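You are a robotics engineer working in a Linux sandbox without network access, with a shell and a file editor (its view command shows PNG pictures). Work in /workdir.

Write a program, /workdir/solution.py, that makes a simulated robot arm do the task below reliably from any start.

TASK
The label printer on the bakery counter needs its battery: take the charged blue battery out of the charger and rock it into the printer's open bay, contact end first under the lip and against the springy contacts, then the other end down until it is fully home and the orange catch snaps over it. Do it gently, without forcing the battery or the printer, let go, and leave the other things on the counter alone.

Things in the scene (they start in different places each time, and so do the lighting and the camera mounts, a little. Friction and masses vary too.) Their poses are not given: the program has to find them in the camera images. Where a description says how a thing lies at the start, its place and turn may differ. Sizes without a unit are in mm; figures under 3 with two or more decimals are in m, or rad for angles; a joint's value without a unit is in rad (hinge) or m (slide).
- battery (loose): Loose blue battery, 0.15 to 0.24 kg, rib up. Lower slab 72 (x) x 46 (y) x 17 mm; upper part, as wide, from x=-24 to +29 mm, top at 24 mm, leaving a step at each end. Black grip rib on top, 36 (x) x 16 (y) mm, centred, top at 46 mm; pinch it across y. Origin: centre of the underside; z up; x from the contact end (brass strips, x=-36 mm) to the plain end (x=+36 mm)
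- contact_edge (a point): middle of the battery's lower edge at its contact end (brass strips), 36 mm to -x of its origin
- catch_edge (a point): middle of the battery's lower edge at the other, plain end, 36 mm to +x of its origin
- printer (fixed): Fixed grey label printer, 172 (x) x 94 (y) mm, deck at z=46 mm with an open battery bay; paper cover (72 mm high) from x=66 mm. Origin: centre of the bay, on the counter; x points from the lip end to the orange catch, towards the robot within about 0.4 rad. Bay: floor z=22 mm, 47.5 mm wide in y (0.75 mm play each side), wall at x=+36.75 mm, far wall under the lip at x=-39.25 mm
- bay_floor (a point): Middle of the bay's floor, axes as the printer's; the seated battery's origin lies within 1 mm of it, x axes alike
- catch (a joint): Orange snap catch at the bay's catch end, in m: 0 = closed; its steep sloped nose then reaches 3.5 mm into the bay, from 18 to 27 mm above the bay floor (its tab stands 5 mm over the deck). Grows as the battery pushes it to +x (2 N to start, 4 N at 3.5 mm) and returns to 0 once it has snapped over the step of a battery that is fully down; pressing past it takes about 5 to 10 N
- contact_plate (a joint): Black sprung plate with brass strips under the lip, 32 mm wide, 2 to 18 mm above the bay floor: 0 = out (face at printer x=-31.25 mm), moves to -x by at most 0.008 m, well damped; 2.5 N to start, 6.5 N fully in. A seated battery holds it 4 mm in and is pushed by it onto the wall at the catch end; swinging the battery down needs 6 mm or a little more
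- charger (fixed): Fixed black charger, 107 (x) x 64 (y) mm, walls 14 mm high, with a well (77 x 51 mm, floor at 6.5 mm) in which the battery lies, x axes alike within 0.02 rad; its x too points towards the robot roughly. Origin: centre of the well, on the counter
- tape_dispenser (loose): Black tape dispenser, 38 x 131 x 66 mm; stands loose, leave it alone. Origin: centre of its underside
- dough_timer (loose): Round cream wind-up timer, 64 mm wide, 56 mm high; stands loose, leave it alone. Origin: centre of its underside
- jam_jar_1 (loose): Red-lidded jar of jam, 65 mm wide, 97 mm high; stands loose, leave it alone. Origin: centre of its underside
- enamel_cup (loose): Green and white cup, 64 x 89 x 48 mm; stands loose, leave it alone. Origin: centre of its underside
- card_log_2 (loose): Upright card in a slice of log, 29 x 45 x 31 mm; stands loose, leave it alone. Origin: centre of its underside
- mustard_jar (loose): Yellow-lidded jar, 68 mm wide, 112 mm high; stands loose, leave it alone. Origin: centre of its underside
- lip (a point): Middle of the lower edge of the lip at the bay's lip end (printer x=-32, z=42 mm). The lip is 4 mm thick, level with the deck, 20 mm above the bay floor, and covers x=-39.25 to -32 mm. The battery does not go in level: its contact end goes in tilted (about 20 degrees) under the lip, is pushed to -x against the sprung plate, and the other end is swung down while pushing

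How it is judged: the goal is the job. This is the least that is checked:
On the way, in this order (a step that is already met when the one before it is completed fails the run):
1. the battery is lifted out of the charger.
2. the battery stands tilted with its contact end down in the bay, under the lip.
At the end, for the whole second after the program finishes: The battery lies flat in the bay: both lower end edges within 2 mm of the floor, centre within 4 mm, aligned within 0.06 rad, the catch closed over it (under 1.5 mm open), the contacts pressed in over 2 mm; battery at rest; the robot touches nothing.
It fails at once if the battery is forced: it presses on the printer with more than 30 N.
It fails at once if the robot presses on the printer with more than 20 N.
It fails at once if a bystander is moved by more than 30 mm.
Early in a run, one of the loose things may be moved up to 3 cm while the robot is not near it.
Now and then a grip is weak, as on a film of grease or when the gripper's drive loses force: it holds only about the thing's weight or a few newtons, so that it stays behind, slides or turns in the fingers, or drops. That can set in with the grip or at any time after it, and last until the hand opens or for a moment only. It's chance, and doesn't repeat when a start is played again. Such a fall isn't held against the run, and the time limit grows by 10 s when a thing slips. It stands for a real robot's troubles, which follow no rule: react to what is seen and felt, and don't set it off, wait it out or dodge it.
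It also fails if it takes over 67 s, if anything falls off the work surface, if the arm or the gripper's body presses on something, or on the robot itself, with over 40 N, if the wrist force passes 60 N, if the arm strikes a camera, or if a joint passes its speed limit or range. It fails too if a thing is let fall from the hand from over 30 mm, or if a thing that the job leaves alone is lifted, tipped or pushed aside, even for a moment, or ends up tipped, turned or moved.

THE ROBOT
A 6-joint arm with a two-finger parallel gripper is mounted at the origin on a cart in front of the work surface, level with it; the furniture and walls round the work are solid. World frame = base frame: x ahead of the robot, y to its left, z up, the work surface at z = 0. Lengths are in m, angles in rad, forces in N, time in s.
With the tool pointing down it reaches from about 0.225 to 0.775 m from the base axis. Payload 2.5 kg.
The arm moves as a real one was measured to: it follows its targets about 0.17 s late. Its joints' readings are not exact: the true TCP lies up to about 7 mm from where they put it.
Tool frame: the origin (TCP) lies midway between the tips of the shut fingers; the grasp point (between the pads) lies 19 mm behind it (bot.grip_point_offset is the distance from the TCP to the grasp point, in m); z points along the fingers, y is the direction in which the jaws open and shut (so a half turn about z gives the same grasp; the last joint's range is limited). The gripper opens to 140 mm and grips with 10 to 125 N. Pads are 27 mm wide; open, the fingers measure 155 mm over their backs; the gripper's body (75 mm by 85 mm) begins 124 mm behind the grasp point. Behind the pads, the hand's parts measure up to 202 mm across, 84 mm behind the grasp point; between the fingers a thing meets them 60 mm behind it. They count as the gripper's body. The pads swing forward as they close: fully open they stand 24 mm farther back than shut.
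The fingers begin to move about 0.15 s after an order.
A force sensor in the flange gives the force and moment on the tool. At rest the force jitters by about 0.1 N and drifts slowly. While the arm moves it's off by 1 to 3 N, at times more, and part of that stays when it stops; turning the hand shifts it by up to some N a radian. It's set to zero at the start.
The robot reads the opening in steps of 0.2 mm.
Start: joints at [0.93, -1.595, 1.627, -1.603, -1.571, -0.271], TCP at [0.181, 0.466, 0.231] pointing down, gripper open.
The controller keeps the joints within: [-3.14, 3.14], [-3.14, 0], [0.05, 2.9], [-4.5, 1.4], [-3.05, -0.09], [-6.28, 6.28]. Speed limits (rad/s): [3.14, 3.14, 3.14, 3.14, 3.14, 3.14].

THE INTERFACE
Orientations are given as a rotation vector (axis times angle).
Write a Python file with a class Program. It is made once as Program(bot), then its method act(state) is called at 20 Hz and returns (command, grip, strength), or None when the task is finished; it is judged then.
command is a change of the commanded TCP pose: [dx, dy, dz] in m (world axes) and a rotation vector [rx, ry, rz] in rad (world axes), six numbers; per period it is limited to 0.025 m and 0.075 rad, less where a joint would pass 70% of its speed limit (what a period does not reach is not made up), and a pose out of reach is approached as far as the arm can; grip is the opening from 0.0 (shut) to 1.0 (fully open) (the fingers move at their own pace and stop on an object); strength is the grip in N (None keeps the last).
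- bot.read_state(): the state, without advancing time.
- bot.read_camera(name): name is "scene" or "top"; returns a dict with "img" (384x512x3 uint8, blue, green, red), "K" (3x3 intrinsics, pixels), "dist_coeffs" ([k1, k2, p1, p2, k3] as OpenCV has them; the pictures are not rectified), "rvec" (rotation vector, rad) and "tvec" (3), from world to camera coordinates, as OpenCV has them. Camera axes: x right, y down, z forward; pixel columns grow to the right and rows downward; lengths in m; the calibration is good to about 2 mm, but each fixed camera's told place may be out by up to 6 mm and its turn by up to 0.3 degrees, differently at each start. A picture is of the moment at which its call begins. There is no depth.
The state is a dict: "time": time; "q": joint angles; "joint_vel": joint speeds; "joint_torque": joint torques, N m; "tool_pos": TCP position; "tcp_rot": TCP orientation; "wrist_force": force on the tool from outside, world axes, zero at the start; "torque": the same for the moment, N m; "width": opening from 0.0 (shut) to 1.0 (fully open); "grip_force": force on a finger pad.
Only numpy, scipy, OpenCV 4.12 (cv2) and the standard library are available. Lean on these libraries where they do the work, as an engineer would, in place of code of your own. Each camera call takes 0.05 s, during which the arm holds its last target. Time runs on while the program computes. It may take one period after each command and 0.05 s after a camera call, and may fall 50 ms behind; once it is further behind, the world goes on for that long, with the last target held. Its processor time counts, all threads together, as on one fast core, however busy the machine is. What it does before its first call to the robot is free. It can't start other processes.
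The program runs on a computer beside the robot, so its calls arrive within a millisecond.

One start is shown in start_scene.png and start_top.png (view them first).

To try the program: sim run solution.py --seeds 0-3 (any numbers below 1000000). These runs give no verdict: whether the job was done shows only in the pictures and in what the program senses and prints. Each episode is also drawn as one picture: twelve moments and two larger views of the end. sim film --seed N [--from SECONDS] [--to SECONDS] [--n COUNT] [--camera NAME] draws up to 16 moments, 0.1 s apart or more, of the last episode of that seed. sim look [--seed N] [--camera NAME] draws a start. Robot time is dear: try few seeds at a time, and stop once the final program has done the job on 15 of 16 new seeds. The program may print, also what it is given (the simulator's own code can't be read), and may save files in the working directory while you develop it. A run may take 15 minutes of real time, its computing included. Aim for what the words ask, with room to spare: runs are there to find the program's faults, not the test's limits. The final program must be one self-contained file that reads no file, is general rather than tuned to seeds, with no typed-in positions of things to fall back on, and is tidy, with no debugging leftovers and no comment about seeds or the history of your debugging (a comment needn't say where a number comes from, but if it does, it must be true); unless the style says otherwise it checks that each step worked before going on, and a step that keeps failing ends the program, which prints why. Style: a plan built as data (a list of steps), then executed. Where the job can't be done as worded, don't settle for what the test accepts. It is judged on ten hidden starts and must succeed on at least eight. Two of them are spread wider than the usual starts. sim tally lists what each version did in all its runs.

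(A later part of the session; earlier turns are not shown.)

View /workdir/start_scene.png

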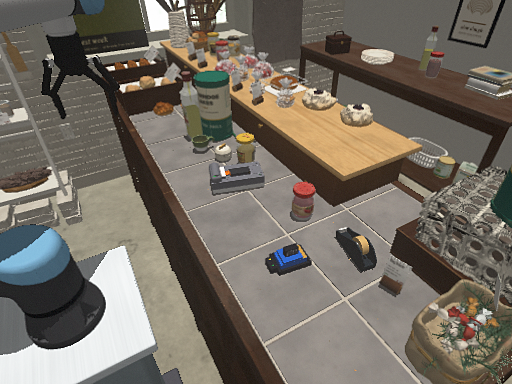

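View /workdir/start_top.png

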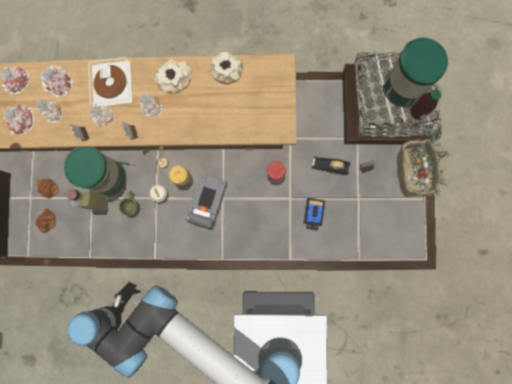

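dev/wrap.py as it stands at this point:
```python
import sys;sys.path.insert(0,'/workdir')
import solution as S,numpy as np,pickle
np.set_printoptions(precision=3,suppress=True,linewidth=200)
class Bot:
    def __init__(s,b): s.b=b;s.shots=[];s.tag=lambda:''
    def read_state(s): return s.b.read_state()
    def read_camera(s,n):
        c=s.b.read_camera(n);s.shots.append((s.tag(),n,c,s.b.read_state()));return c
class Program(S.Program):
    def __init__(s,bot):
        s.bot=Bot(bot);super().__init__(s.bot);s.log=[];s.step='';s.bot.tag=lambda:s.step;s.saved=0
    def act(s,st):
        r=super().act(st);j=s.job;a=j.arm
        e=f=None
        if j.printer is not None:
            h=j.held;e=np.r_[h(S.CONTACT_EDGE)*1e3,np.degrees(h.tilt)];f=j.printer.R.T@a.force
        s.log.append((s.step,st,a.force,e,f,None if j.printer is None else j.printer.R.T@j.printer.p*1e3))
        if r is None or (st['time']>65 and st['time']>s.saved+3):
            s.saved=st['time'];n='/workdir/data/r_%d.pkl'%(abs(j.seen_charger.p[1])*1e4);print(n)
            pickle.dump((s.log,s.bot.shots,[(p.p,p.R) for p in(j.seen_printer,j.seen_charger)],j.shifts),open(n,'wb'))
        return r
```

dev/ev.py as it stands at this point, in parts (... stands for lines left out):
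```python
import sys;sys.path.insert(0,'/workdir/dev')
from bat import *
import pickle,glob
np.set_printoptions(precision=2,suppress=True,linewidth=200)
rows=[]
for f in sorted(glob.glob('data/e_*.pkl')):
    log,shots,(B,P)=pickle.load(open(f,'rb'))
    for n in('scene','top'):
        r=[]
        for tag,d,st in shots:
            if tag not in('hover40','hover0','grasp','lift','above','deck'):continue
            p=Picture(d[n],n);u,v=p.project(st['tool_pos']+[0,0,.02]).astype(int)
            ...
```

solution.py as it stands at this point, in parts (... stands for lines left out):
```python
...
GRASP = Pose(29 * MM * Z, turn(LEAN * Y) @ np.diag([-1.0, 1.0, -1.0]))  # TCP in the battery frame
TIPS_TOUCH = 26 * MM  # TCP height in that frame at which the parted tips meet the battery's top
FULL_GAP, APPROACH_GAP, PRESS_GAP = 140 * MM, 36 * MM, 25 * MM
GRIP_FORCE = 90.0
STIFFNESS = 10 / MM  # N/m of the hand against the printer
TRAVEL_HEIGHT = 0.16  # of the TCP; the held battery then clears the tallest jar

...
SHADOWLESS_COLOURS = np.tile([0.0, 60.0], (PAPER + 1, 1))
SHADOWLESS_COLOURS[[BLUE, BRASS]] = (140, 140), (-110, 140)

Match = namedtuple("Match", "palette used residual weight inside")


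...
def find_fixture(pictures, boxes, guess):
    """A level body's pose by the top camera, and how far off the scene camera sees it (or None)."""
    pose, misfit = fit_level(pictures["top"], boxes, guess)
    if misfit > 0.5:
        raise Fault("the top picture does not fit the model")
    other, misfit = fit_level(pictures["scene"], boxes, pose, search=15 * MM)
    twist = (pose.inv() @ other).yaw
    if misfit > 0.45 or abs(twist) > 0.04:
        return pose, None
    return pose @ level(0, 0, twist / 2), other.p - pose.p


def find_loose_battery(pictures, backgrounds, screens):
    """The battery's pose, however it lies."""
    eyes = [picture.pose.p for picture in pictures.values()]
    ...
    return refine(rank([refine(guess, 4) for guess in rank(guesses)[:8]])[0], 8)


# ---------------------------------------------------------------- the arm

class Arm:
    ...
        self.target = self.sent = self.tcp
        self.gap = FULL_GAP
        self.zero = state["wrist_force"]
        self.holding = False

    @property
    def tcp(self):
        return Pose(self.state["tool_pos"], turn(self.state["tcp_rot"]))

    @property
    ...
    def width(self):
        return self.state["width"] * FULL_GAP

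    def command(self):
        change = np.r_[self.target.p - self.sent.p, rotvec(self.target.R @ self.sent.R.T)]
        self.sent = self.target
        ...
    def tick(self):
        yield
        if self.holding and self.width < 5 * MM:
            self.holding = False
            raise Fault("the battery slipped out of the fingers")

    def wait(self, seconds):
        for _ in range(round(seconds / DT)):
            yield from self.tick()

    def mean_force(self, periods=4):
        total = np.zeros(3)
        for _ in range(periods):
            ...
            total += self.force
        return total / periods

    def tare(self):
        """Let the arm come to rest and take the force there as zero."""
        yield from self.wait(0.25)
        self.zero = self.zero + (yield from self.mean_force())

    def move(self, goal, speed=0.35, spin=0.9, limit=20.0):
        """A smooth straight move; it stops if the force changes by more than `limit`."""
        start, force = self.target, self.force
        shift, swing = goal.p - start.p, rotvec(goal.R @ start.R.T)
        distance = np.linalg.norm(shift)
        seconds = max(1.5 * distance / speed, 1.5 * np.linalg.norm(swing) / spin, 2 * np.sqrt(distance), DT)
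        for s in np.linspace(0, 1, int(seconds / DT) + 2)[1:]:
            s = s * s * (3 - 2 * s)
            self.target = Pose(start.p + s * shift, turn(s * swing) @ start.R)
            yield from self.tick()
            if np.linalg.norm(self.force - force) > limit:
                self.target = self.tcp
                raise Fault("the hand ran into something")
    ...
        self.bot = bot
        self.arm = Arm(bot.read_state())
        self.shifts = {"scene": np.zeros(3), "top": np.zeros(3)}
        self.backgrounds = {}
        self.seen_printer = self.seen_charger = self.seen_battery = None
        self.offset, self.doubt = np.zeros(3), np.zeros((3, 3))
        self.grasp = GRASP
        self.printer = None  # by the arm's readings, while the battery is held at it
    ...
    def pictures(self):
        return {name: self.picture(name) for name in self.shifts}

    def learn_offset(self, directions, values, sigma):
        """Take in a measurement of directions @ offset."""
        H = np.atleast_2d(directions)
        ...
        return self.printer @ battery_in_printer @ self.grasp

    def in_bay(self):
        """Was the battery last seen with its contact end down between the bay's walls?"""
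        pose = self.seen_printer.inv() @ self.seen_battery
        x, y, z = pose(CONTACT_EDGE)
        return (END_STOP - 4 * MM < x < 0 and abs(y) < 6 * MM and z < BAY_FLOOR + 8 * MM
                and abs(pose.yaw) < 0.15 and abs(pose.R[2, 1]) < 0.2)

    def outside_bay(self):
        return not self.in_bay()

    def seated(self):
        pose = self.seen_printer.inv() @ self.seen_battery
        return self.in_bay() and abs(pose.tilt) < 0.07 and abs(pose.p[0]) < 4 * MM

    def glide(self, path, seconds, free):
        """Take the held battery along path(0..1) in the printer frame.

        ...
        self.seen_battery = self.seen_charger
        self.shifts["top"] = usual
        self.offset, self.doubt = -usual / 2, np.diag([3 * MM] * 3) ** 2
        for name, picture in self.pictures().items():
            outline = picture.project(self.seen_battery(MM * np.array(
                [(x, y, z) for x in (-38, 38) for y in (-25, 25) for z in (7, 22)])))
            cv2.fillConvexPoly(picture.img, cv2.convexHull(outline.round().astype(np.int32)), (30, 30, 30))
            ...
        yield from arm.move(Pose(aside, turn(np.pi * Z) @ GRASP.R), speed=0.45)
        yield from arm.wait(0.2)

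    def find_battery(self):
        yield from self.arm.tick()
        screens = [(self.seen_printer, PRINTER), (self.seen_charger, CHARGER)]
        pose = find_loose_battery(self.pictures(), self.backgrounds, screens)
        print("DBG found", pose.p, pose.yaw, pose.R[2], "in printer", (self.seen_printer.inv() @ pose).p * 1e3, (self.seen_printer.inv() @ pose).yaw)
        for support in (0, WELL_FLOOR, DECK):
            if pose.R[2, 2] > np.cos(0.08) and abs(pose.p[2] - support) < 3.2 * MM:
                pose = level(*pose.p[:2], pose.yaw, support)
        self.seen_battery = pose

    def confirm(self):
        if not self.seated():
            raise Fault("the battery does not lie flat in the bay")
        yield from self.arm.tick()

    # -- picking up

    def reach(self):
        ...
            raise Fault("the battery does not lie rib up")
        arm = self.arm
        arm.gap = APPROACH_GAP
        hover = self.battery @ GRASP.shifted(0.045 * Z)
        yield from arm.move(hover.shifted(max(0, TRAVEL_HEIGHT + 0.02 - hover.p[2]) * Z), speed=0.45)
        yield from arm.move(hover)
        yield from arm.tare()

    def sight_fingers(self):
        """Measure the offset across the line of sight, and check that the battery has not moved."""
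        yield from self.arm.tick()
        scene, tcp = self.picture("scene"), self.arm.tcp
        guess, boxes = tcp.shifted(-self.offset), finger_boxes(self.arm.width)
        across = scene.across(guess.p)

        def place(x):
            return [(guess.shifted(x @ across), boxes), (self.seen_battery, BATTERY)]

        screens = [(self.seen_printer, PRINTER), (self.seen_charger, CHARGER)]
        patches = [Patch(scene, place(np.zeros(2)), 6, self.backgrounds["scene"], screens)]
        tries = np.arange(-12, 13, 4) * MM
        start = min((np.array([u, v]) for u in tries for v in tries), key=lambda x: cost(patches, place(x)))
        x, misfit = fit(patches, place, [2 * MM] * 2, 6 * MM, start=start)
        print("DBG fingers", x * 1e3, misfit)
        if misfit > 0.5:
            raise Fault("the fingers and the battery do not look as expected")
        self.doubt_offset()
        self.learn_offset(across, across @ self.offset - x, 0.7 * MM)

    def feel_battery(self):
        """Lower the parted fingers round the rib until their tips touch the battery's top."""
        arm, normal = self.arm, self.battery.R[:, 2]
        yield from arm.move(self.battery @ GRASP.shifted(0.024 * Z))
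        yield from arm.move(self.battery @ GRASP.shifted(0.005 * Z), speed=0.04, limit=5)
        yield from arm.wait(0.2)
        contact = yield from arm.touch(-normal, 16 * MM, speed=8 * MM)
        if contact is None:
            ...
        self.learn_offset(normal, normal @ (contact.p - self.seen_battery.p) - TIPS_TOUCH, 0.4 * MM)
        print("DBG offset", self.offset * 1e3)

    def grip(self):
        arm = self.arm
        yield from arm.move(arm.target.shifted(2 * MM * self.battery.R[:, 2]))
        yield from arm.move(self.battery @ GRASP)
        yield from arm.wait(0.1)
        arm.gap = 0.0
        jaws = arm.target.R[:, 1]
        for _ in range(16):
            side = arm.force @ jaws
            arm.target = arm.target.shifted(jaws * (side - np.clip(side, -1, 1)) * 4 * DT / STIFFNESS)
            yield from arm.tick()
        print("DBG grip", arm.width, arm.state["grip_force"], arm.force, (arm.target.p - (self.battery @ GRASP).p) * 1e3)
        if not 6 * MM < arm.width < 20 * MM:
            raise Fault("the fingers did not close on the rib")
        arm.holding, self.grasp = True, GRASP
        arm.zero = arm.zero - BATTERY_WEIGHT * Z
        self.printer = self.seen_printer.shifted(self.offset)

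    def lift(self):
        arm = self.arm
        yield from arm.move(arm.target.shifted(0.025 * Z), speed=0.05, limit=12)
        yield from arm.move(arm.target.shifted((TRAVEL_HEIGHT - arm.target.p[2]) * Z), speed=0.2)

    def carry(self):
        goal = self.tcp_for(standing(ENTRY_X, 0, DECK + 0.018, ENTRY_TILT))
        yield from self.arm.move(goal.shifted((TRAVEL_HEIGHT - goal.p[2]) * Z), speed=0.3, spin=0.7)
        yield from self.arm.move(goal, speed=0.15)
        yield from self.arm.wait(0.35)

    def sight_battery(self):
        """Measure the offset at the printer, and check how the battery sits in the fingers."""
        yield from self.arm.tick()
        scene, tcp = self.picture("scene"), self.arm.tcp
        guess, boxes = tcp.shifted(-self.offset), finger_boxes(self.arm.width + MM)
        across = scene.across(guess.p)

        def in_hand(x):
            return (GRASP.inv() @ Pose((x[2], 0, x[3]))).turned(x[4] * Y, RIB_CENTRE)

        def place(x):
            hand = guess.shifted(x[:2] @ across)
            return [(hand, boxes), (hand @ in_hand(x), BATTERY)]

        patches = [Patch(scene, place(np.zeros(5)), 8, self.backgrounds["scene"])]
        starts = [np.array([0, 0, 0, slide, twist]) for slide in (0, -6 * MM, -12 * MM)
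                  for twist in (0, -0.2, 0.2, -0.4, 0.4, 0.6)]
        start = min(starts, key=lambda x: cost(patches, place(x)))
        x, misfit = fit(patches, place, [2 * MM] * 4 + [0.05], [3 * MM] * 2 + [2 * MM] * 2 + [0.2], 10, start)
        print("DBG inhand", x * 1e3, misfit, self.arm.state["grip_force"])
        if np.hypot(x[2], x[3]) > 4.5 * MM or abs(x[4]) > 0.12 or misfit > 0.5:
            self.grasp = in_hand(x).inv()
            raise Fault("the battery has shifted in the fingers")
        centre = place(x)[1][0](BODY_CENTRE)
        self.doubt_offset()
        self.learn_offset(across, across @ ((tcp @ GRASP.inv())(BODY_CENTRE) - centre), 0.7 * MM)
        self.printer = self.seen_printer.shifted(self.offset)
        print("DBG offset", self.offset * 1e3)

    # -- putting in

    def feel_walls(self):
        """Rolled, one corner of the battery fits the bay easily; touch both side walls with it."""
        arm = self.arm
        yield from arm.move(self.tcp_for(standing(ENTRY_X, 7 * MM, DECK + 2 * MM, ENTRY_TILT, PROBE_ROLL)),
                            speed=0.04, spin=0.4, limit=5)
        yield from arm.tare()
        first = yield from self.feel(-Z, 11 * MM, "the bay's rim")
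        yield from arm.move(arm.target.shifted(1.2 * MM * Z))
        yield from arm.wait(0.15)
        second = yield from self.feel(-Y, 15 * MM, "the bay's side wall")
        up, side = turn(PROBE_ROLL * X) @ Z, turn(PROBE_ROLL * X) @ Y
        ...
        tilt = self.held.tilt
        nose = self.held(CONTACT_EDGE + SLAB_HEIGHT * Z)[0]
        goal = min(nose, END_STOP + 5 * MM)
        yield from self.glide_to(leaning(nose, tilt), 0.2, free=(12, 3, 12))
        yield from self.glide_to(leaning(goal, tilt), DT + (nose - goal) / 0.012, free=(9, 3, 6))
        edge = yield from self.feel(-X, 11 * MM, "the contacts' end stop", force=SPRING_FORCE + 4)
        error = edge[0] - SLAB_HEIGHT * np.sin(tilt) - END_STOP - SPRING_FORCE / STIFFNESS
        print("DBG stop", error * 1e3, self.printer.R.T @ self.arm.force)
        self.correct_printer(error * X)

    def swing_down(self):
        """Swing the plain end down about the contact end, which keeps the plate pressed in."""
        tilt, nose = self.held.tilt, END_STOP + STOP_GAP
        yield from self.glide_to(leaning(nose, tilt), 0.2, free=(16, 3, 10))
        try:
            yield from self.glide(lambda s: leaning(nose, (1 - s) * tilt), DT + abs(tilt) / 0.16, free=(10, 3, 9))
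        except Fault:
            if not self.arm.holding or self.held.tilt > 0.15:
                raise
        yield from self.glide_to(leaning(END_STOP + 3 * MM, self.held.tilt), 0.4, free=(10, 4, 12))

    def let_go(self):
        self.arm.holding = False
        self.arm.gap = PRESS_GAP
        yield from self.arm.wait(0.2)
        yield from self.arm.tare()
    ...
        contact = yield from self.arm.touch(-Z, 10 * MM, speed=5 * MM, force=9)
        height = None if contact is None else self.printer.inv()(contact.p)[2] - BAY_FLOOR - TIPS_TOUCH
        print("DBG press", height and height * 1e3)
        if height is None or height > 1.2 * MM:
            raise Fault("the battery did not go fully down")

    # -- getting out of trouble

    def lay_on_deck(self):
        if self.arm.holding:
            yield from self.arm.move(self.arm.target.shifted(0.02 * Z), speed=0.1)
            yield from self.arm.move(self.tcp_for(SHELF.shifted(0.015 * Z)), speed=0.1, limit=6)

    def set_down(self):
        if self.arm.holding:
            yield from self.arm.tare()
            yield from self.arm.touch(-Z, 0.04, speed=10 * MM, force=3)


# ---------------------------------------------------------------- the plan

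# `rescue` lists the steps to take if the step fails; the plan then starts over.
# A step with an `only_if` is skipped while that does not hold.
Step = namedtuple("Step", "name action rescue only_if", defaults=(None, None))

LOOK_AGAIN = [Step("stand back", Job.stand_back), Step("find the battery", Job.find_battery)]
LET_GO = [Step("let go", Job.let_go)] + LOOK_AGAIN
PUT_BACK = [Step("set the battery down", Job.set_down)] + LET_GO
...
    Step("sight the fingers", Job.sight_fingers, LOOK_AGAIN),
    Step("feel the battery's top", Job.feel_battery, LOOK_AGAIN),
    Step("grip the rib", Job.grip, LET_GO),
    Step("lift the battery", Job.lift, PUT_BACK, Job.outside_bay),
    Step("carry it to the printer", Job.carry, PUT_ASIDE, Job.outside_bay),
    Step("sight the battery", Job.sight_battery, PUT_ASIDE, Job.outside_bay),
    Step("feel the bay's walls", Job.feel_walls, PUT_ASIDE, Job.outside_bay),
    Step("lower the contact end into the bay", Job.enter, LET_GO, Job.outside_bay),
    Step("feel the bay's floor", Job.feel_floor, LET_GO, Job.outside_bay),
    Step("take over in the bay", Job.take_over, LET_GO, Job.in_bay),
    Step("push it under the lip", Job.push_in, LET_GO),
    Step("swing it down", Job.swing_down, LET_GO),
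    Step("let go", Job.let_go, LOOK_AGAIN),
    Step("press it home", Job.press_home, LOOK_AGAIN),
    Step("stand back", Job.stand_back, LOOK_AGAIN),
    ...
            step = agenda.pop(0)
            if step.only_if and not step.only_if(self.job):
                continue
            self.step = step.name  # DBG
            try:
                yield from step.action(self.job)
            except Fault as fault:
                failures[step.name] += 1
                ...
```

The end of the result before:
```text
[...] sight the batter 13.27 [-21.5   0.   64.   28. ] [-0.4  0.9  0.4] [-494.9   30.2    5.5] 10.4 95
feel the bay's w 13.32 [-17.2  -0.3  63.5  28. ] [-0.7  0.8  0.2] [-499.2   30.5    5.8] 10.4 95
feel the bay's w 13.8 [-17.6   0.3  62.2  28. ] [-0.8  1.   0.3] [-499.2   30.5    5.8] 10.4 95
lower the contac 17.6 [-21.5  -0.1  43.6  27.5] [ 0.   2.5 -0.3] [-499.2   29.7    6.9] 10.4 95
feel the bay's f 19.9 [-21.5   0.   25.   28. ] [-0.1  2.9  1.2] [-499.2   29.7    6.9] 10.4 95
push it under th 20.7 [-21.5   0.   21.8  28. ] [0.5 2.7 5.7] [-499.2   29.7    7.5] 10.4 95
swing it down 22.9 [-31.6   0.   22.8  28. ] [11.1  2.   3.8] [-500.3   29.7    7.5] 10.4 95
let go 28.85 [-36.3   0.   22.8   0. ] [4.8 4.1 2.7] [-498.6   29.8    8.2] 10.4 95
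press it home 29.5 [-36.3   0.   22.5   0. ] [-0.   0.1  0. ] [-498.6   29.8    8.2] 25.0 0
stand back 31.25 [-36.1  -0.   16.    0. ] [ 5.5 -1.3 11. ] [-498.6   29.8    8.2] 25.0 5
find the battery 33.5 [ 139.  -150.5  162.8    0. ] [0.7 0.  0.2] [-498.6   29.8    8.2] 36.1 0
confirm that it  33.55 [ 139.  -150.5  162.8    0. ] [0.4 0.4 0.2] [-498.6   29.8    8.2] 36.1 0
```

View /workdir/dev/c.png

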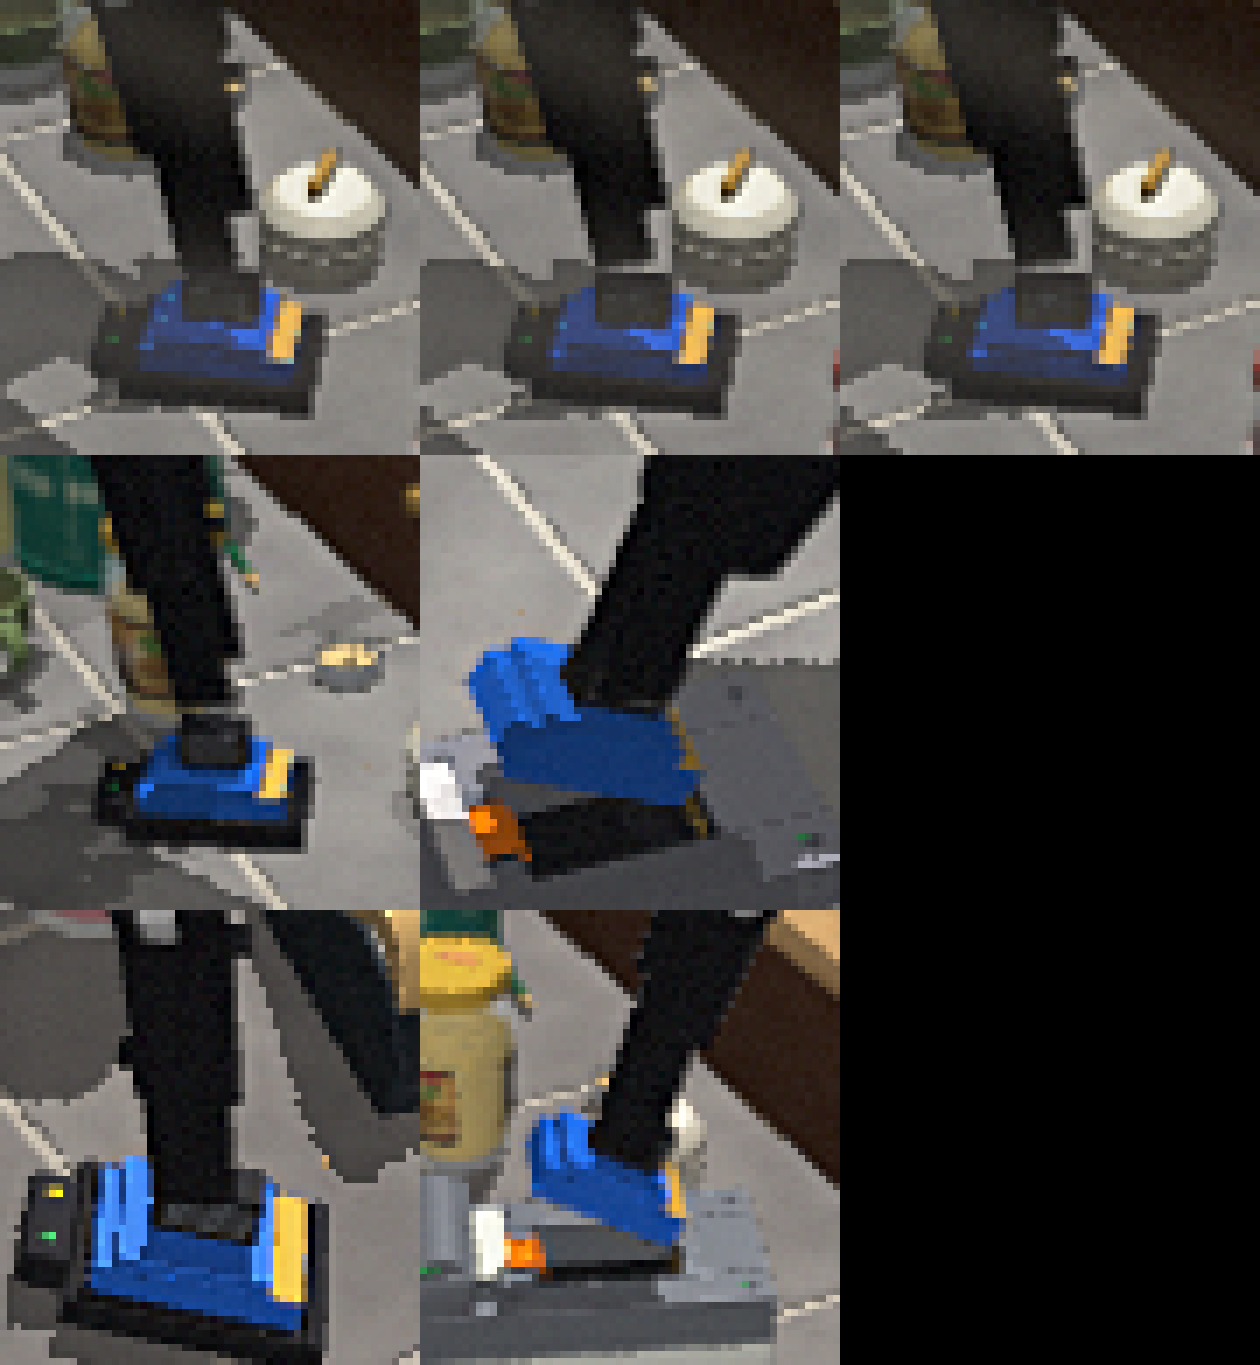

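```bash
cd /workdir; python3 - <<'E'
s=open('solution.py').read()
def rep(a,b):
    global s
    assert s.count(a)==1,(s.count(a),a)
    s=s.replace(a,b)
def between(a,b,new):
    global s
    i=s.index(a);j=s.index(b,i);s=s[:i]+new+s[j:]
rep("GRIP_FORCE = 90.0\n","GRIP_FORCE, WEAK_GRIP = 90.0, 65.0\n")
between('def find_loose_battery','# ---------------------------------------------------------------- the arm','''def stands_in_bay(pose, slack=1.0):
    """Is a battery at this pose in the printer frame between the bay's walls, contact end down?"""
    x, y, z = pose(CONTACT_EDGE)
    return (END_STOP - 4 * MM < x < 0 and z < BAY_FLOOR + slack * 5 * MM and abs(y) < slack * 4 * MM
            and abs(pose.yaw) < slack * 0.1 and abs(pose.R[2, 1]) < slack * 0.12)


def find_loose_battery(pictures, backgrounds, printer, charger):
    """The battery's pose, however it lies."""
    eyes = [picture.pose.p for picture in pictures.values()]
    squares = [picture.across(spot_blue(picture, 0.03)) for picture in pictures.values()]
    middle = np.linalg.lstsq(np.vstack(squares), np.concatenate([s @ e for s, e in zip(squares, eyes)]))[0]
    extent = [(Pose(middle), [(BLUE, -42, 42, -42, 42, -25, 30)])]
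    screens = [(printer, PRINTER), (charger, CHARGER)]
    patches = [Patch(picture, extent, 2, backgrounds[name], screens) for name, picture in pictures.items()]

    def rank(poses):
        return sorted(poses, key=lambda pose: cost(patches, [(pose, BATTERY)]))

    def refine(guess, rounds, free=(0, 1, 2, 3, 4, 5)):
        """Fit those of the battery's own three shifts and three turns that are free."""
        basis = np.eye(6)[list(free)]

        def place(x):
            change = x @ basis
            return [((guess @ Pose(change[:3])).turned(change[3:], BODY_CENTRE), BATTERY)]

        steps = basis @ np.repeat([2 * MM, 0.07], 3)
        return place(fit(patches, place, steps, 8 * steps, rounds)[0])[0][0]

    lies = [0 * X, -0.4 * Y, 0.4 * Y, 0.4 * X, -0.4 * X, np.pi * X] + [np.pi / 2 * a for a in (X, -X, Y, -Y)]
    guesses = [Pose(middle - 6 * MM * Z, turn(yaw * Z) @ turn(lie)) @ Pose(-BODY_CENTRE)
               for lie in lies for yaw in np.arange(16) * np.pi / 8]
    pose = refine(rank([refine(guess, 4) for guess in rank(guesses)[:8]])[0], 8)
    print("DBG general", pose.p * 1e3, pose.yaw, pose.R[2])

    # The bay's walls, or a flat support, leave the battery only three ways to move.
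    local = printer.inv() @ pose
    if stands_in_bay(local, slack=1.8):
        x, _, z = local(CONTACT_EDGE)
        return refine(printer @ standing(x, 0, z, local.tilt), 6, free=(0, 2, 4))
    for support in (0, WELL_FLOOR, DECK):
        if pose.R[2, 2] > np.cos(0.09) and abs(pose.p[2] - support) < WELL_FLOOR / 2:
            return refine(level(*pose.p[:2], pose.yaw, support), 6, free=(0, 1, 5))
    return pose


''')
rep('''    def command(self):''','''    @property
    def weak(self):
        return self.state["grip_force"] < WEAK_GRIP

    def command(self):''')
rep('''        self.holding = False

    @property
    def tcp''','''        self.holding = False
        self.needs_grip = False  # while set, a weak grip is a fault

    @property
    def tcp''')
rep('''            raise Fault("the battery slipped out of the fingers")
''','''            raise Fault("the battery slipped out of the fingers")
        if self.needs_grip and self.weak:
            raise Fault("the grip went weak")
''')
between('    def mean_force','    def move(','''    def tare(self):
        """Let the arm come to rest and take the force there as zero."""
        yield from self.wait(0.25)
        forces = []
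        for _ in range(4):
            yield from self.tick()
            forces.append(self.state["wrist_force"])
        self.zero = np.mean(forces, axis=0)
        if np.linalg.norm(self.tcp.p - self.target.p) > 3 * MM:  # the controller dropped part of a move
            self.target = self.sent = self.tcp

''')
rep('it stops if the force changes by more than `limit`','it stops if the force grows by more than `limit`')
rep("start, force = self.target, self.force\n","start, limit = self.target, limit + np.linalg.norm(self.force)\n")
rep("np.linalg.norm(self.force - force) > limit","np.linalg.norm(self.force) > limit")
rep('''        self.backgrounds = {}
''','''        self.backgrounds = {}
        self.seen_blue = None  # the battery's blue pixels when the scene camera last found it
''')
rep('''    def learn_offset(''','''    def sweep_picture(self):
        """The mean of scene pictures, and of the TCP, while the hand sinks by about a pixel.

        The camera does not smooth edges, so one picture alone can be half a pixel out.
        """
        pictures, places = [], []
        for n in range(6):
            self.arm.target = self.arm.target.shifted(-0.8 * MM * Z)
            yield from self.arm.tick()
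            if n >= 2:
                places.append(self.arm.tcp.p)
                pictures.append(self.picture("scene"))
        pictures[0].img = np.mean([picture.img for picture in pictures], axis=0)
        return pictures[0], Pose(np.mean(places, axis=0), self.arm.tcp.R)

    def learn_offset(''')
between('        """Was the battery last seen','    def outside_bay','''        """Was the battery last seen standing in the bay?"""
        return stands_in_bay(self.seen_printer.inv() @ self.seen_battery)

''')
between('    def seated(','    def glide(','')
rep('''        for name, picture in self.pictures().items():
            outline''','''        self.seen_blue = pictures["scene"].blue()
        for name, picture in self.pictures().items():
            outline''')
between('    def find_battery','    # -- picking up','''    def find_battery(self):
        yield from self.arm.tick()
        pictures = self.pictures()
        self.seen_battery = find_loose_battery(pictures, self.backgrounds, self.seen_printer, self.seen_charger)
        self.seen_blue = pictures["scene"].blue()
        pose = self.seen_printer.inv() @ self.seen_battery  # DBG
        print("DBG found in printer", pose.p * 1e3, pose.yaw, pose.R[2], self.in_bay())

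    def confirm(self):
        pose = self.seen_printer.inv() @ self.seen_battery
        if not (self.in_bay() and abs(pose.tilt) < 0.08 and abs(pose.p[0]) < 4 * MM):
            raise Fault("the battery does not lie flat in the bay")
        yield from self.arm.tick()

''')
rep("GRASP.shifted(0.045 * Z)","GRASP.shifted(0.055 * Z)")
between('    def sight_fingers','    def feel_battery','''    def sight_fingers(self):
        """Check that the battery has not moved, and measure the offset across the line of sight."""
        scene, tcp = yield from self.sweep_picture()
        u, v = scene.project(self.seen_battery.p)[0].astype(int)
        window = np.s_[max(v - 35, 0):v + 35, max(u - 35, 0):u + 35]
        blue, before = scene.blue()[window], cv2.dilate(self.seen_blue[window].astype(np.uint8), np.ones((3, 3)))
        print("DBG blue", blue.sum(), (blue & (before == 0)).sum())
        if (blue & (before == 0)).sum() > 0.1 * blue.sum() + 5:
            raise Fault("the battery has moved")

        guess, boxes = tcp.shifted(-self.offset), finger_boxes(self.arm.width)
        across = scene.across(guess.p)

        def place(x):
            return [(guess.shifted(x @ across), boxes), (self.seen_battery, BATTERY)]

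        screens = [(self.seen_printer, PRINTER), (self.seen_charger, CHARGER)]
        patches = [Patch(scene, place(np.zeros(2)), 6, self.backgrounds["scene"], screens)]
        tries = np.arange(-12, 13, 4) * MM
        start = min((np.array([u, v]) for u in tries for v in tries), key=lambda x: cost(patches, place(x)))
        x, misfit = fit(patches, place, [2 * MM] * 2, 6 * MM, start=start)
        print("DBG fingers", x * 1e3, misfit)
        self.doubt_offset()
        if misfit < POOR_FIT:
            self.learn_offset(across, across @ self.offset - x, 0.8 * MM)

''')
rep('''Match = namedtuple''','''POOR_FIT = 0.45  # a misfit above this means that the view is blocked or the guess was wrong

Match = namedtuple''')
rep("if misfit > 0.5:\n        raise Fault(\"the top","if misfit > POOR_FIT:\n        raise Fault(\"the top")
rep("misfit > 0.45 or","misfit > POOR_FIT or")
between('    def grip(','    # -- putting in','''    def grip(self):
        """Close slowly on the rib, while the hand gives way sideways and upwards."""
        arm = self.arm
        yield from arm.move(arm.target.shifted(2 * MM * self.battery.R[:, 2]))
        yield from arm.move(self.battery @ GRASP)
        jaws, up = arm.target.R[:, 1], self.battery.R[:, 2]
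        for n in range(50):
            arm.gap = max(arm.gap - 2.5 * MM, 0.0)
            side, press = arm.force @ jaws, arm.force @ up
            give = jaws * (side - np.clip(side, -0.7, 0.7)) * 8 + up * max(press - 4, 0) * 2
            arm.target = arm.target.shifted(give * DT / STIFFNESS)
            yield from arm.tick()
            if n >= 17 and abs(side) < 1.5:
                break
        print("DBG grip", n, arm.width, arm.state["grip_force"], arm.force, (arm.target.p - (self.battery @ GRASP).p) * 1e3)
        if not 6 * MM < arm.width < 20 * MM:
            raise Fault("the fingers did not close on the rib")
        if arm.weak:
            raise Fault("the grip is weak")
        arm.holding, self.grasp = True, GRASP
        arm.zero = arm.zero - BATTERY_WEIGHT * Z
        self.printer = self.seen_printer.shifted(self.offset)

    def lift_out(self):
        yield from self.arm.move(self.arm.target.shifted(0.025 * Z), speed=0.05, limit=12)

    def carry(self):
        """Carry the battery level above everything, and tilt it on the way down to the bay."""
        arm = self.arm
        above = self.tcp_for(standing(ENTRY_X, 0, DECK, 0))
        yield from arm.move(arm.target.shifted((TRAVEL_HEIGHT - arm.target.p[2]) * Z), speed=0.25)
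        yield from arm.move(above.shifted((TRAVEL_HEIGHT - above.p[2]) * Z), speed=0.3, spin=0.8)
        yield from arm.move(self.tcp_for(standing(ENTRY_X, 0, DECK + 0.022, ENTRY_TILT)), speed=0.15, spin=0.8)
        yield from arm.wait(0.2)

    def sight_battery(self):
        """Measure the offset at the printer, and check how the battery sits in the fingers."""
        scene, tcp = yield from self.sweep_picture()
        guess, boxes = tcp.shifted(-self.offset), finger_boxes(self.arm.width + MM)
        across = scene.across(guess.p)

        def in_hand(x):
            return (GRASP.inv() @ Pose((x[2], 0, x[3]))).turned(x[4] * Y, RIB_CENTRE)

        def place(x):
            hand = guess.shifted(x[:2] @ across)
            return [(hand, boxes), (hand @ in_hand(x), BATTERY)]

        patches = [Patch(scene, place(np.zeros(5)), 8, self.backgrounds["scene"])]
        starts = [np.array([0, 0, 0, slide, twist]) for slide in (0, -6 * MM, -12 * MM)
                  for twist in (0, -0.2, 0.2, -0.4, 0.4, 0.6)]
        start = min(starts, key=lambda x: cost(patches, place(x)))
        x, misfit = fit(patches, place, [2 * MM] * 4 + [0.05], [3 * MM] * 2 + [2 * MM] * 2 + [0.2], 10, start)
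        print("DBG inhand", x * 1e3, misfit, self.arm.state["grip_force"])
        self.doubt_offset()
        along, down, twist = np.abs(x[2:])
        if misfit < POOR_FIT:
            if along > 4.5 * MM or down > 2.5 * MM or twist > 0.07:  # more than the fit's own error
                self.grasp = in_hand(x).inv()
            centre = place(x)[1][0](BODY_CENTRE)
            self.learn_offset(across, across @ ((tcp @ self.grasp.inv())(BODY_CENTRE) - centre), 0.8 * MM)
            self.printer = self.seen_printer.shifted(self.offset)
            if along > 9 * MM or down > 7 * MM or twist > 0.18:
                raise Fault("the battery has shifted in the fingers")
        print("DBG offset", self.offset * 1e3)
        if self.arm.weak:
            raise Fault("the grip is weak")

''')
rep('''        yield from self.glide_to(leaning(nose, tilt), 0.2, free=(12, 3, 12))
        yield from self.glide_to(leaning(goal, tilt), DT''','''        yield from self.glide_to(leaning(nose, tilt), 0.2, free=(12, 3, 12))
        tilt = min(tilt, ENTRY_TILT)
        yield from self.glide_to(leaning(goal, tilt), DT''')
rep('''        self.correct_printer(error * X)
''','''        if abs(error) > 5 * MM:
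            raise Fault("the contact end stopped in the wrong place")
        self.correct_printer(error * X)
''')
between('    def swing_down','    def let_go','''    def swing_down(self):
        """Swing the plain end down about the contact end, easing off the plate once it is in the bay."""
        tilt, nose = self.held.tilt, END_STOP + STOP_GAP
        yield from self.glide_to(leaning(nose, tilt), 0.2, free=(16, 3, 10))
        try:
            yield from self.glide(lambda s: leaning(nose + 1.6 * MM * s ** 2, (1 - s) * tilt),
                                  0.3 + abs(tilt) / 0.18, free=(9, 3, 8))
            yield from self.glide_to(leaning(END_STOP + 3.5 * MM, 0), 0.3, free=(9, 4, 10))
        except Fault:
            if self.held.tilt > 0.15:  # from lower than this the fingertips can press it home
                raise

''')
rep('''        self.arm.holding = False
        self.arm.gap = PRESS_GAP''','''        self.arm.holding = False
        self.arm.gap = PRESS_GAP''')
rep("height > 1.2 * MM","height > 1.6 * MM")
between('    def lay_on_deck','# ---------------------------------------------------------------- the plan','''    def lay_on_deck(self):
        arm = self.arm
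        if arm.holding:
            goal = self.tcp_for(SHELF.shifted(0.012 * Z))
            start = arm.target.shifted(max(0, goal.p[2] + 0.012 - arm.target.p[2]) * Z)
            yield from arm.move(start, speed=0.1)
            yield from arm.move(goal.shifted((start.p[2] - goal.p[2]) * Z), speed=0.25)
            yield from arm.move(goal, speed=0.1, limit=6)

    def set_down(self):
        if self.arm.holding:
            yield from self.arm.tare()
            yield from self.arm.touch(-Z, 0.04, speed=12 * MM, force=3.5)


''')
between('# `rescue` lists','LOOK_AGAIN =','''# If a step fails, its `rescue` steps are taken and the plan starts over. A step is skipped while
# its `only_if` does not hold, and one that `needs_grip` fails as soon as the grip goes weak.
Step = namedtuple("Step", "name action rescue only_if needs_grip", defaults=(None, None, False))

''')
between('    Step("lift the battery"','    Step("let go", Job.let_go, LOOK','''    Step("lift the battery out", Job.lift_out, PUT_BACK, Job.outside_bay, needs_grip=True),
    Step("carry it to the printer", Job.carry, PUT_ASIDE, Job.outside_bay),
    Step("sight the battery", Job.sight_battery, PUT_ASIDE, Job.outside_bay),
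    Step("feel the bay's walls", Job.feel_walls, PUT_ASIDE, Job.outside_bay, needs_grip=True),
    Step("lower the contact end into the bay", Job.enter, PUT_BACK, Job.outside_bay, needs_grip=True),
    Step("feel the bay's floor", Job.feel_floor, LET_GO, Job.outside_bay, needs_grip=True),
    Step("take over in the bay", Job.take_over, LET_GO, Job.in_bay, needs_grip=True),
    Step("push it under the lip", Job.push_in, LET_GO, needs_grip=True),
    Step("swing it down", Job.swing_down, LET_GO, needs_grip=True),
''')
rep('''            self.step = step.name  # DBG
''','''            self.step = step.name  # DBG
            self.job.arm.needs_grip = step.needs_grip
''')
open('solution.py','w').write(s)
E
cat > dev/mkinj.py <<'E'
import sys
name,step,delay,dur,gap=sys.argv[1:]
open(f'/workdir/dev/{name}.py','w').write(f'''import sys;sys.path.insert(0,'/workdir/dev')
import wrap
class Program(wrap.Program):
    t0=None
    def act(s,st):
        r=super().act(st)
        if s.t0 is None and s.step.startswith("{step}"): s.t0=st['time']+{delay}
        if r and s.t0 and s.t0<st['time']<s.t0+{dur}: r=(r[0],{gap}/140,r[2])
        return r
''')
E
python3 dev/mkinj.py i_drop carry 2.0 0.3 20; python3 dev/mkinj.py i_enter lower 1.6 0.15 16; python3 dev/mkinj.py i_swing swing 1.0 0.2 16;python3 dev/mkinj.py i_wall "feel the bay's w" 2.0 0.1 14
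sim run dev/wrap.py --seeds 12 | grep -v "drawn"; sim run dev/i_drop.py --seeds 16-17 | grep -v drawn; sim run dev/i_enter.py --seeds 18 | grep -v drawn;  sim run dev/i_swing.py --seeds 19 | grep -v drawn; sim run dev/i_wall.py --seeds 20 | grep -v drawn
```

```text
seed 12: ran (67.3 s, 5.05 s of it while the program computed)
  peaks (forces smoothed over 0.04 s; joint_speed as a share of its limit): {'wrist_N': 20.9, 'joint_speed': 0.3}
  printed:
    DBG survey [ 0.558 -0.171  0.   ] 2.8845011788624397 [0.578 0.198 0.007] 2.494725448288437 [array([-1.413, -7.485,  0.   ]), array([-2.419, -9.004,  0.   ])]
    DBG blue 89 2
    DBG fingers [-2.439 -3.373] 0.23213392
    DBG offset [2.319 1.583 5.307]
    DBG grip 19 0.011115 89.6064791434037 [-0.969  1.813  6.016] [0.679 0.899 0.043]
    DBG inhand [-0.023  2.304  0.442 -3.473  1.497] 0.07975334 88.76229330502724
    DBG offset [ 0.678 -0.246  4.818]
    DBG walls [-0.    -2.105 -3.214]
    DBG floor 0.329710431884879
    DBG stop -2.41805989189191 [10.651  0.075  3.107]
    DBG press 4.0030244016249705
    30.2 s: could not press it home: the battery did not go fully down
    DBG general [ 555.219 -171.623   23.716] 2.878297922828518 [-0.001  0.025  1.   ]
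    DBG found in printer [ 1.569  0.    22.528] 2.794757856503219e-17 [-0.008  0.     1.   ] True
    DBG blue 207 0
    DBG fingers [-1.427 -2.298] 0.21209192
    DBG offset [3.756 1.171 4.551]
    DBG grip 17 0.011286000000000001 88.45520920614945 [-4.976  2.23   6.73 ] [0.09  0.347 0.195]
    DBG stop 1.6586305811780075 [15.499 -0.677 11.784]
    41.7 s: could not swing it down: the battery's way is blocked
    DBG general [ 555.264 -171.597   23.722] 2.8777710629935704 [-0.002  0.023  1.   ]
    DBG found in printer [ 1.507  0.    22.58 ] 1.6343439331523414e-17 [-0.009  0.     1.   ] True
    DBG blue 208 0
    DBG fingers [-0.062  0.11 ] 0.21015131
    DBG offset [3.748 1.075 4.484]
    DBG grip 18 0.011286000000000001 88.3769153729736 [-4.163  2.124  5.884] [0.12  0.466 0.221]
    DBG stop 1.5933796784815664 [15.208 -0.262 11.265]
    53.8 s: could not swing it down: the battery's way is blocked
    DBG general [ 555.467 -171.622   23.428] 2.8770514634535393 [-0.009  0.025  1.   ]
    DBG found in printer [ 1.541  0.    22.55 ] 2.1575060046242582e-17 [-0.012  0.     1.   ] True
    DBG blue 207 0
    DBG fingers [ 0.076 -0.247] 0.21166098
    DBG offset [3.828 1.27  4.608]
    DBG grip 17 0.011286000000000001 88.53201696576434 [-4.241  2.515  7.185] [0.057 0.227 0.209]
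    /workdir/data/r_1979.pkl
    DBG stop 1.6592907282392868 [15.13  -1.022 11.783]
    66.0 s: could not swing it down: the battery's way is blocked
    Giving up after 3 tries.
    /workdir/data/r_1979.pkl
1 run
seed 16: ran (46.08 s, 4.17 s of it while the program computed)
  peaks (forces smoothed over 0.04 s; joint_speed as a share of its limit): {'wrist_N': 13.19, 'joint_speed': 0.29}
  printed:
    DBG survey [ 0.53  -0.327  0.   ] 3.0177583934458205 [0.582 0.16  0.007] -2.789964240048876 [array([3.297, 8.689, 0.   ]), array([6.611, 7.366, 0.   ])]
    DBG blue 206 0
    DBG fingers [-1.583 -5.488] 0.271106
    DBG offset [-0.092 -2.831  4.985]
    DBG grip 17 0.011286000000000001 88.68162094193394 [-1.202  0.096  4.877] [-0.003  0.007  0.032]
    11.9 s: could not carry it to the printer: the battery slipped out of the fingers
    DBG general [ 534.433 -229.92    -0.311] 3.1142693440623166 [-0.001 -0.019  1.   ]
    DBG found in printer [  8.079 -96.81    0.   ] 0.09721043345519398 [0. 0. 1.] False
    DBG blue 439 1
    DBG fingers [-1.17  -0.335] 0.22735852
    DBG offset [ 1.031 -3.256  4.871]
    DBG grip 17 0.011286000000000001 88.67313035254483 [-1.088  0.591  4.563] [0.    0.001 0.023]
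    DBG inhand [ 0.378 -1.115 -0.605  0.099 -4.859] 0.14181769 88.00467503926484
    DBG offset [ 1.403 -2.15   5.041]
    DBG walls [0.    0.449 0.467]
    DBG floor 0.4169488254069271
    DBG stop -0.8963111980198148 [11.259 -0.621  2.313]
    DBG press 0.20187176071887608
    DBG general [ 530.367 -326.948   21.862] 3.006390417708567 [-0.023 -0.019  1.   ]
    DBG found in printer [ 0.318  0.    22.046] 2.0007031364066047e-17 [-0.015  0.     1.   ] True
    The battery is seated.
    /workdir/data/r_1603.pkl
seed 17: ran (21.71 s, 3.86 s of it while the program computed)
  peaks (forces smoothed over 0.04 s; joint_speed as a share of its limit): {'wrist_N': 7.63, 'joint_speed': 0.5}
  printed:
    DBG survey [0.55 0.06 0.  ] 3.0386099548131904 [ 0.446 -0.307  0.007] 3.0468084169629464 [array([6.859, 0.535, 0.   ]), array([ 7.893, -1.04 ,  0.   ])]
    DBG blue 605 0
    DBG fingers [-6.817 -1.076] 0.23392248
    DBG offset [-0.083 -5.635  4.582]
    DBG grip 17 0.011286000000000001 88.67506659400533 [-0.642  0.71   4.692] [0.004 0.039 0.06 ]
    12.6 s: could not carry it to the printer: the battery slipped out of the fingers
    DBG general [545.407  53.268  59.08 ] -2.9796044304029357 [0.445 0.888 0.113]
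    DBG found in printer [ 4.038  7.24  59.08 ] 0.26497092196346045 [0.445 0.888 0.113] False
    15.1 s: could not reach over the battery: the battery does not lie rib up
    DBG general [545.501  53.419  58.976] -2.9807393824734123 [0.451 0.885 0.117]
    DBG found in printer [ 3.96   7.08  58.976] 0.26383596989298375 [0.451 0.885 0.117] False
    17.6 s: could not reach over the battery: the battery does not lie rib up
    DBG general [544.906  54.527  57.224] 0.08750619280760603 [-0.305 -0.941  0.147]
    DBG found in printer [ 4.665  6.04  57.224] -2.9511037620055847 [-0.305 -0.941  0.147] False
    19.6 s: could not reach over the battery: the battery does not lie rib up
    Giving up after 3 tries.
    /workdir/data/r_3067.pkl
2 run
seed 18: ran (55.54 s, 4.69 s of it while the program computed)
  peaks (forces smoothed over 0.04 s; joint_speed as a share of its limit): {'wrist_N': 18.59, 'joint_speed': 0.46}
  printed:
    DBG survey [ 0.551 -0.204  0.   ] 2.8029836117112277 [0.476 0.215 0.007] -2.929173803585932 [array([ 0.201, -9.872,  0.   ]), array([ 2.006, -9.441,  0.   ])]
    DBG blue 213 0
    DBG fingers [-0.727 -1.98 ] 0.20741808
    DBG offset [-0.862  1.986  4.54 ]
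    DBG grip 17 0.011286000000000001 88.50420960516203 [-1.599  0.746  5.321] [-0.048  0.221  0.13 ]
    DBG inhand [ -0.779  -1.672  -1.142  -0.635 -14.423] 0.111187875 88.02703605888382
    DBG offset [1.016 3.356 4.994]
    DBG walls [0.    0.064 0.152]
    18.8 s: could not lower the contact end into the bay: the grip went weak
    DBG general [ 542.781 -199.54    33.764] 2.768949283356104 [0.436 0.037 0.899]
    DBG found in printer [ 9.755  0.    36.426] -1.4672936910518303e-17 [0.444 0.    0.896] True
    DBG blue 383 0
    DBG fingers [-0.827  0.547] 0.07514453
    DBG offset [1.481 2.808 4.21 ]
    DBG grip 17 0.015732 6.8342337012290955 [ 0.497 -0.185 -0.122] [0. 0. 0.]
    31.4 s: could not grip the rib: the grip is weak
    DBG general [ 542.672 -199.704   33.986] 2.768195589063709 [0.441 0.04  0.896]
    DBG found in printer [ 9.615  0.    36.481] -8.571969865387053e-17 [0.441 0.    0.897] True
    DBG blue 382 0
    DBG fingers [-0.278 -0.071] 0.07408458
    DBG offset [1.818 2.801 4.005]
    DBG grip 17 0.011286000000000001 89.39232460186759 [-0.195  0.611  4.198] [0. 0. 0.]
    DBG stop 0.22761082643605246 [11.029 -0.661  5.799]
    DBG press 1.0909290118508996
    DBG general [ 550.866 -201.814   21.786] 2.7914110503812664 [-0.015 -0.023  1.   ]
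    DBG found in printer [ 1.416  0.    22.399] 1.8697499431944015e-17 [0.009 0.    1.   ] True
    The battery is seated.
    /workdir/data/r_2147.pkl
1 run
seed 19: ran (58.96 s, 4.76 s of it while the program computed)
  peaks (forces smoothed over 0.04 s; joint_speed as a share of its limit): {'wrist_N': 14.89, 'joint_speed': 0.42}
  printed:
    DBG survey [ 0.514 -0.147  0.   ] 2.793476378842151 [0.486 0.33  0.007] -3.0311981324614035 [array([-10.093,  -7.634,   0.   ]), array([-10.981,  -9.309,   0.   ])]
    DBG blue 173 0
    DBG fingers [-5.711 -3.389] 0.20300442
    DBG offset [9.934 0.787 5.17 ]
    DBG grip 20 0.011115 89.20671098638536 [-3.2    0.718  6.134] [-0.158  1.43   0.277]
    DBG inhand [ -0.079   3.576  -2.373  -2.168 -10.683] 0.13994795 88.43559135200849
    DBG offset [ 8.281 -0.236  4.798]
    DBG walls [0.    0.22  0.585]
    DBG floor 0.3407088854552841
    DBG stop -0.3800352290163089 [11.827  0.097  3.534]
    24.2 s: could not swing it down: the grip went weak
    DBG general [ 504.962 -144.957   36.079] 2.778378188862014 [0.436 0.039 0.899]
    DBG found in printer [ 9.353  0.    36.149] 6.003880003764379e-17 [0.439 0.    0.898] True
    DBG blue 343 0
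    DBG fingers [-1.38   0.432] 0.17026484
    DBG offset [ 9.397 -0.806  3.887]
    DBG grip 17 0.013338 52.01432704925537 [-0.239 -0.078  2.177] [ 0.001 -0.     0.002]
    34.8 s: could not grip the rib: the grip is weak
    DBG general [ 504.943 -144.86    36.044] 2.7818079757910743 [0.44  0.036 0.897]
    DBG found in printer [ 9.355 -0.    36.097] -1.6639593051453463e-17 [0.441 0.    0.897] True
    DBG blue 344 0
    DBG fingers [-0.341 -0.209] 0.16903818
    DBG offset [ 9.848 -0.733  3.79 ]
    DBG grip 17 0.011286000000000001 89.36537731882709 [-0.23   0.185  4.885] [ 0.004 -0.003  0.01 ]
    DBG stop 0.4095254117854378 [10.525  0.456  6.36 ]
    DBG press 0.9403468886978045
    DBG general [ 512.377 -147.01    22.448] 2.796700477280942 [-0.     0.022  1.   ]
    DBG found in printer [ 1.58  -0.    22.816] -1.041431412951697e-17 [0.002 0.    1.   ] True
    The battery is seated.
    /workdir/data/r_3297.pkl
1 run
seed 20: stopped at 67.00 s: out of time (67.0 s, 6.86 s of it while the program computed)
  peaks (forces smoothed over 0.04 s; joint_speed as a share of its limit): {'wrist_N': 14.2, 'joint_speed': 0.37}
  printed:
    DBG survey [ 0.505 -0.328  0.   ] -3.1217233095038077 [0.599 0.205 0.007] -2.983638291682166 [array([14.859,  6.469,  0.   ])]
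    DBG blue 218 0
    DBG fingers [-5.718 -7.955] 0.3245107
    DBG offset [ 0.344 -0.576  5.095]
    DBG grip 23 0.011286000000000001 88.90345593288657 [-0.139  0.973  3.465] [-0.512  3.215  0.158]
    DBG inhand [ 0.163 -1.569  8.384 -1.212 -0.893] 0.08762759 88.29948430153308
    DBG offset [1.569 0.528 5.349]
    16.9 s: could not feel the bay's walls: the grip went weak
    DBG general [ 551.44  -329.288   32.705] 3.0541868907620366 [0.363 0.116 0.925]
    DBG found in printer [-46.579   1.942  32.705] -0.10727510691374206 [0.363 0.116 0.925] False
    DBG blue 610 0
    DBG fingers [ 1.045 -0.475] 0.25435907
    29.1 s: could not feel the battery's top: the hand ran into something
    DBG general [ 550.611 -330.603   37.286] -3.084518694088546 [0.26  0.053 0.964]
    DBG found in printer [-45.723   3.241  37.286] 0.03720461541526192 [0.26  0.053 0.964] False
    DBG blue 618 0
    DBG fingers [-0.153 -0.431] 0.21838963
    DBG offset [-5.617 -3.174 16.699]
    DBG grip 18 0.010944 89.37211479060352 [-1.057  1.687  6.074] [0.012 0.228 0.091]
    DBG inhand [ -1.237   0.      1.831  -0.632 253.296] 0.095739365 88.3772755364771
    42.3 s: could not sight the battery: the battery has shifted in the fingers
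    DBG general [ 549.347 -331.651   39.952] -3.1345072060057855 [0.182 0.047 0.982]
    DBG found in printer [-44.439   4.264  39.952] -0.012783896501977735 [0.182 0.047 0.982] False
    DBG blue 616 0
    DBG fingers [1.221 0.44 ] 0.20865744
    DBG offset [-1.131 -0.229  9.358]
    DBG grip 17 0.011457 89.06479188823141 [-1.933  1.123  6.178] [0.018 0.09  0.1  ]
    DBG inhand [ -0.853   0.786   2.577   0.22  186.586] 0.08917326 48.96611988544464
    61.4 s: could not sight the battery: the battery has shifted in the fingers
    /workdir/data/r_2054.pkl
1 run
```

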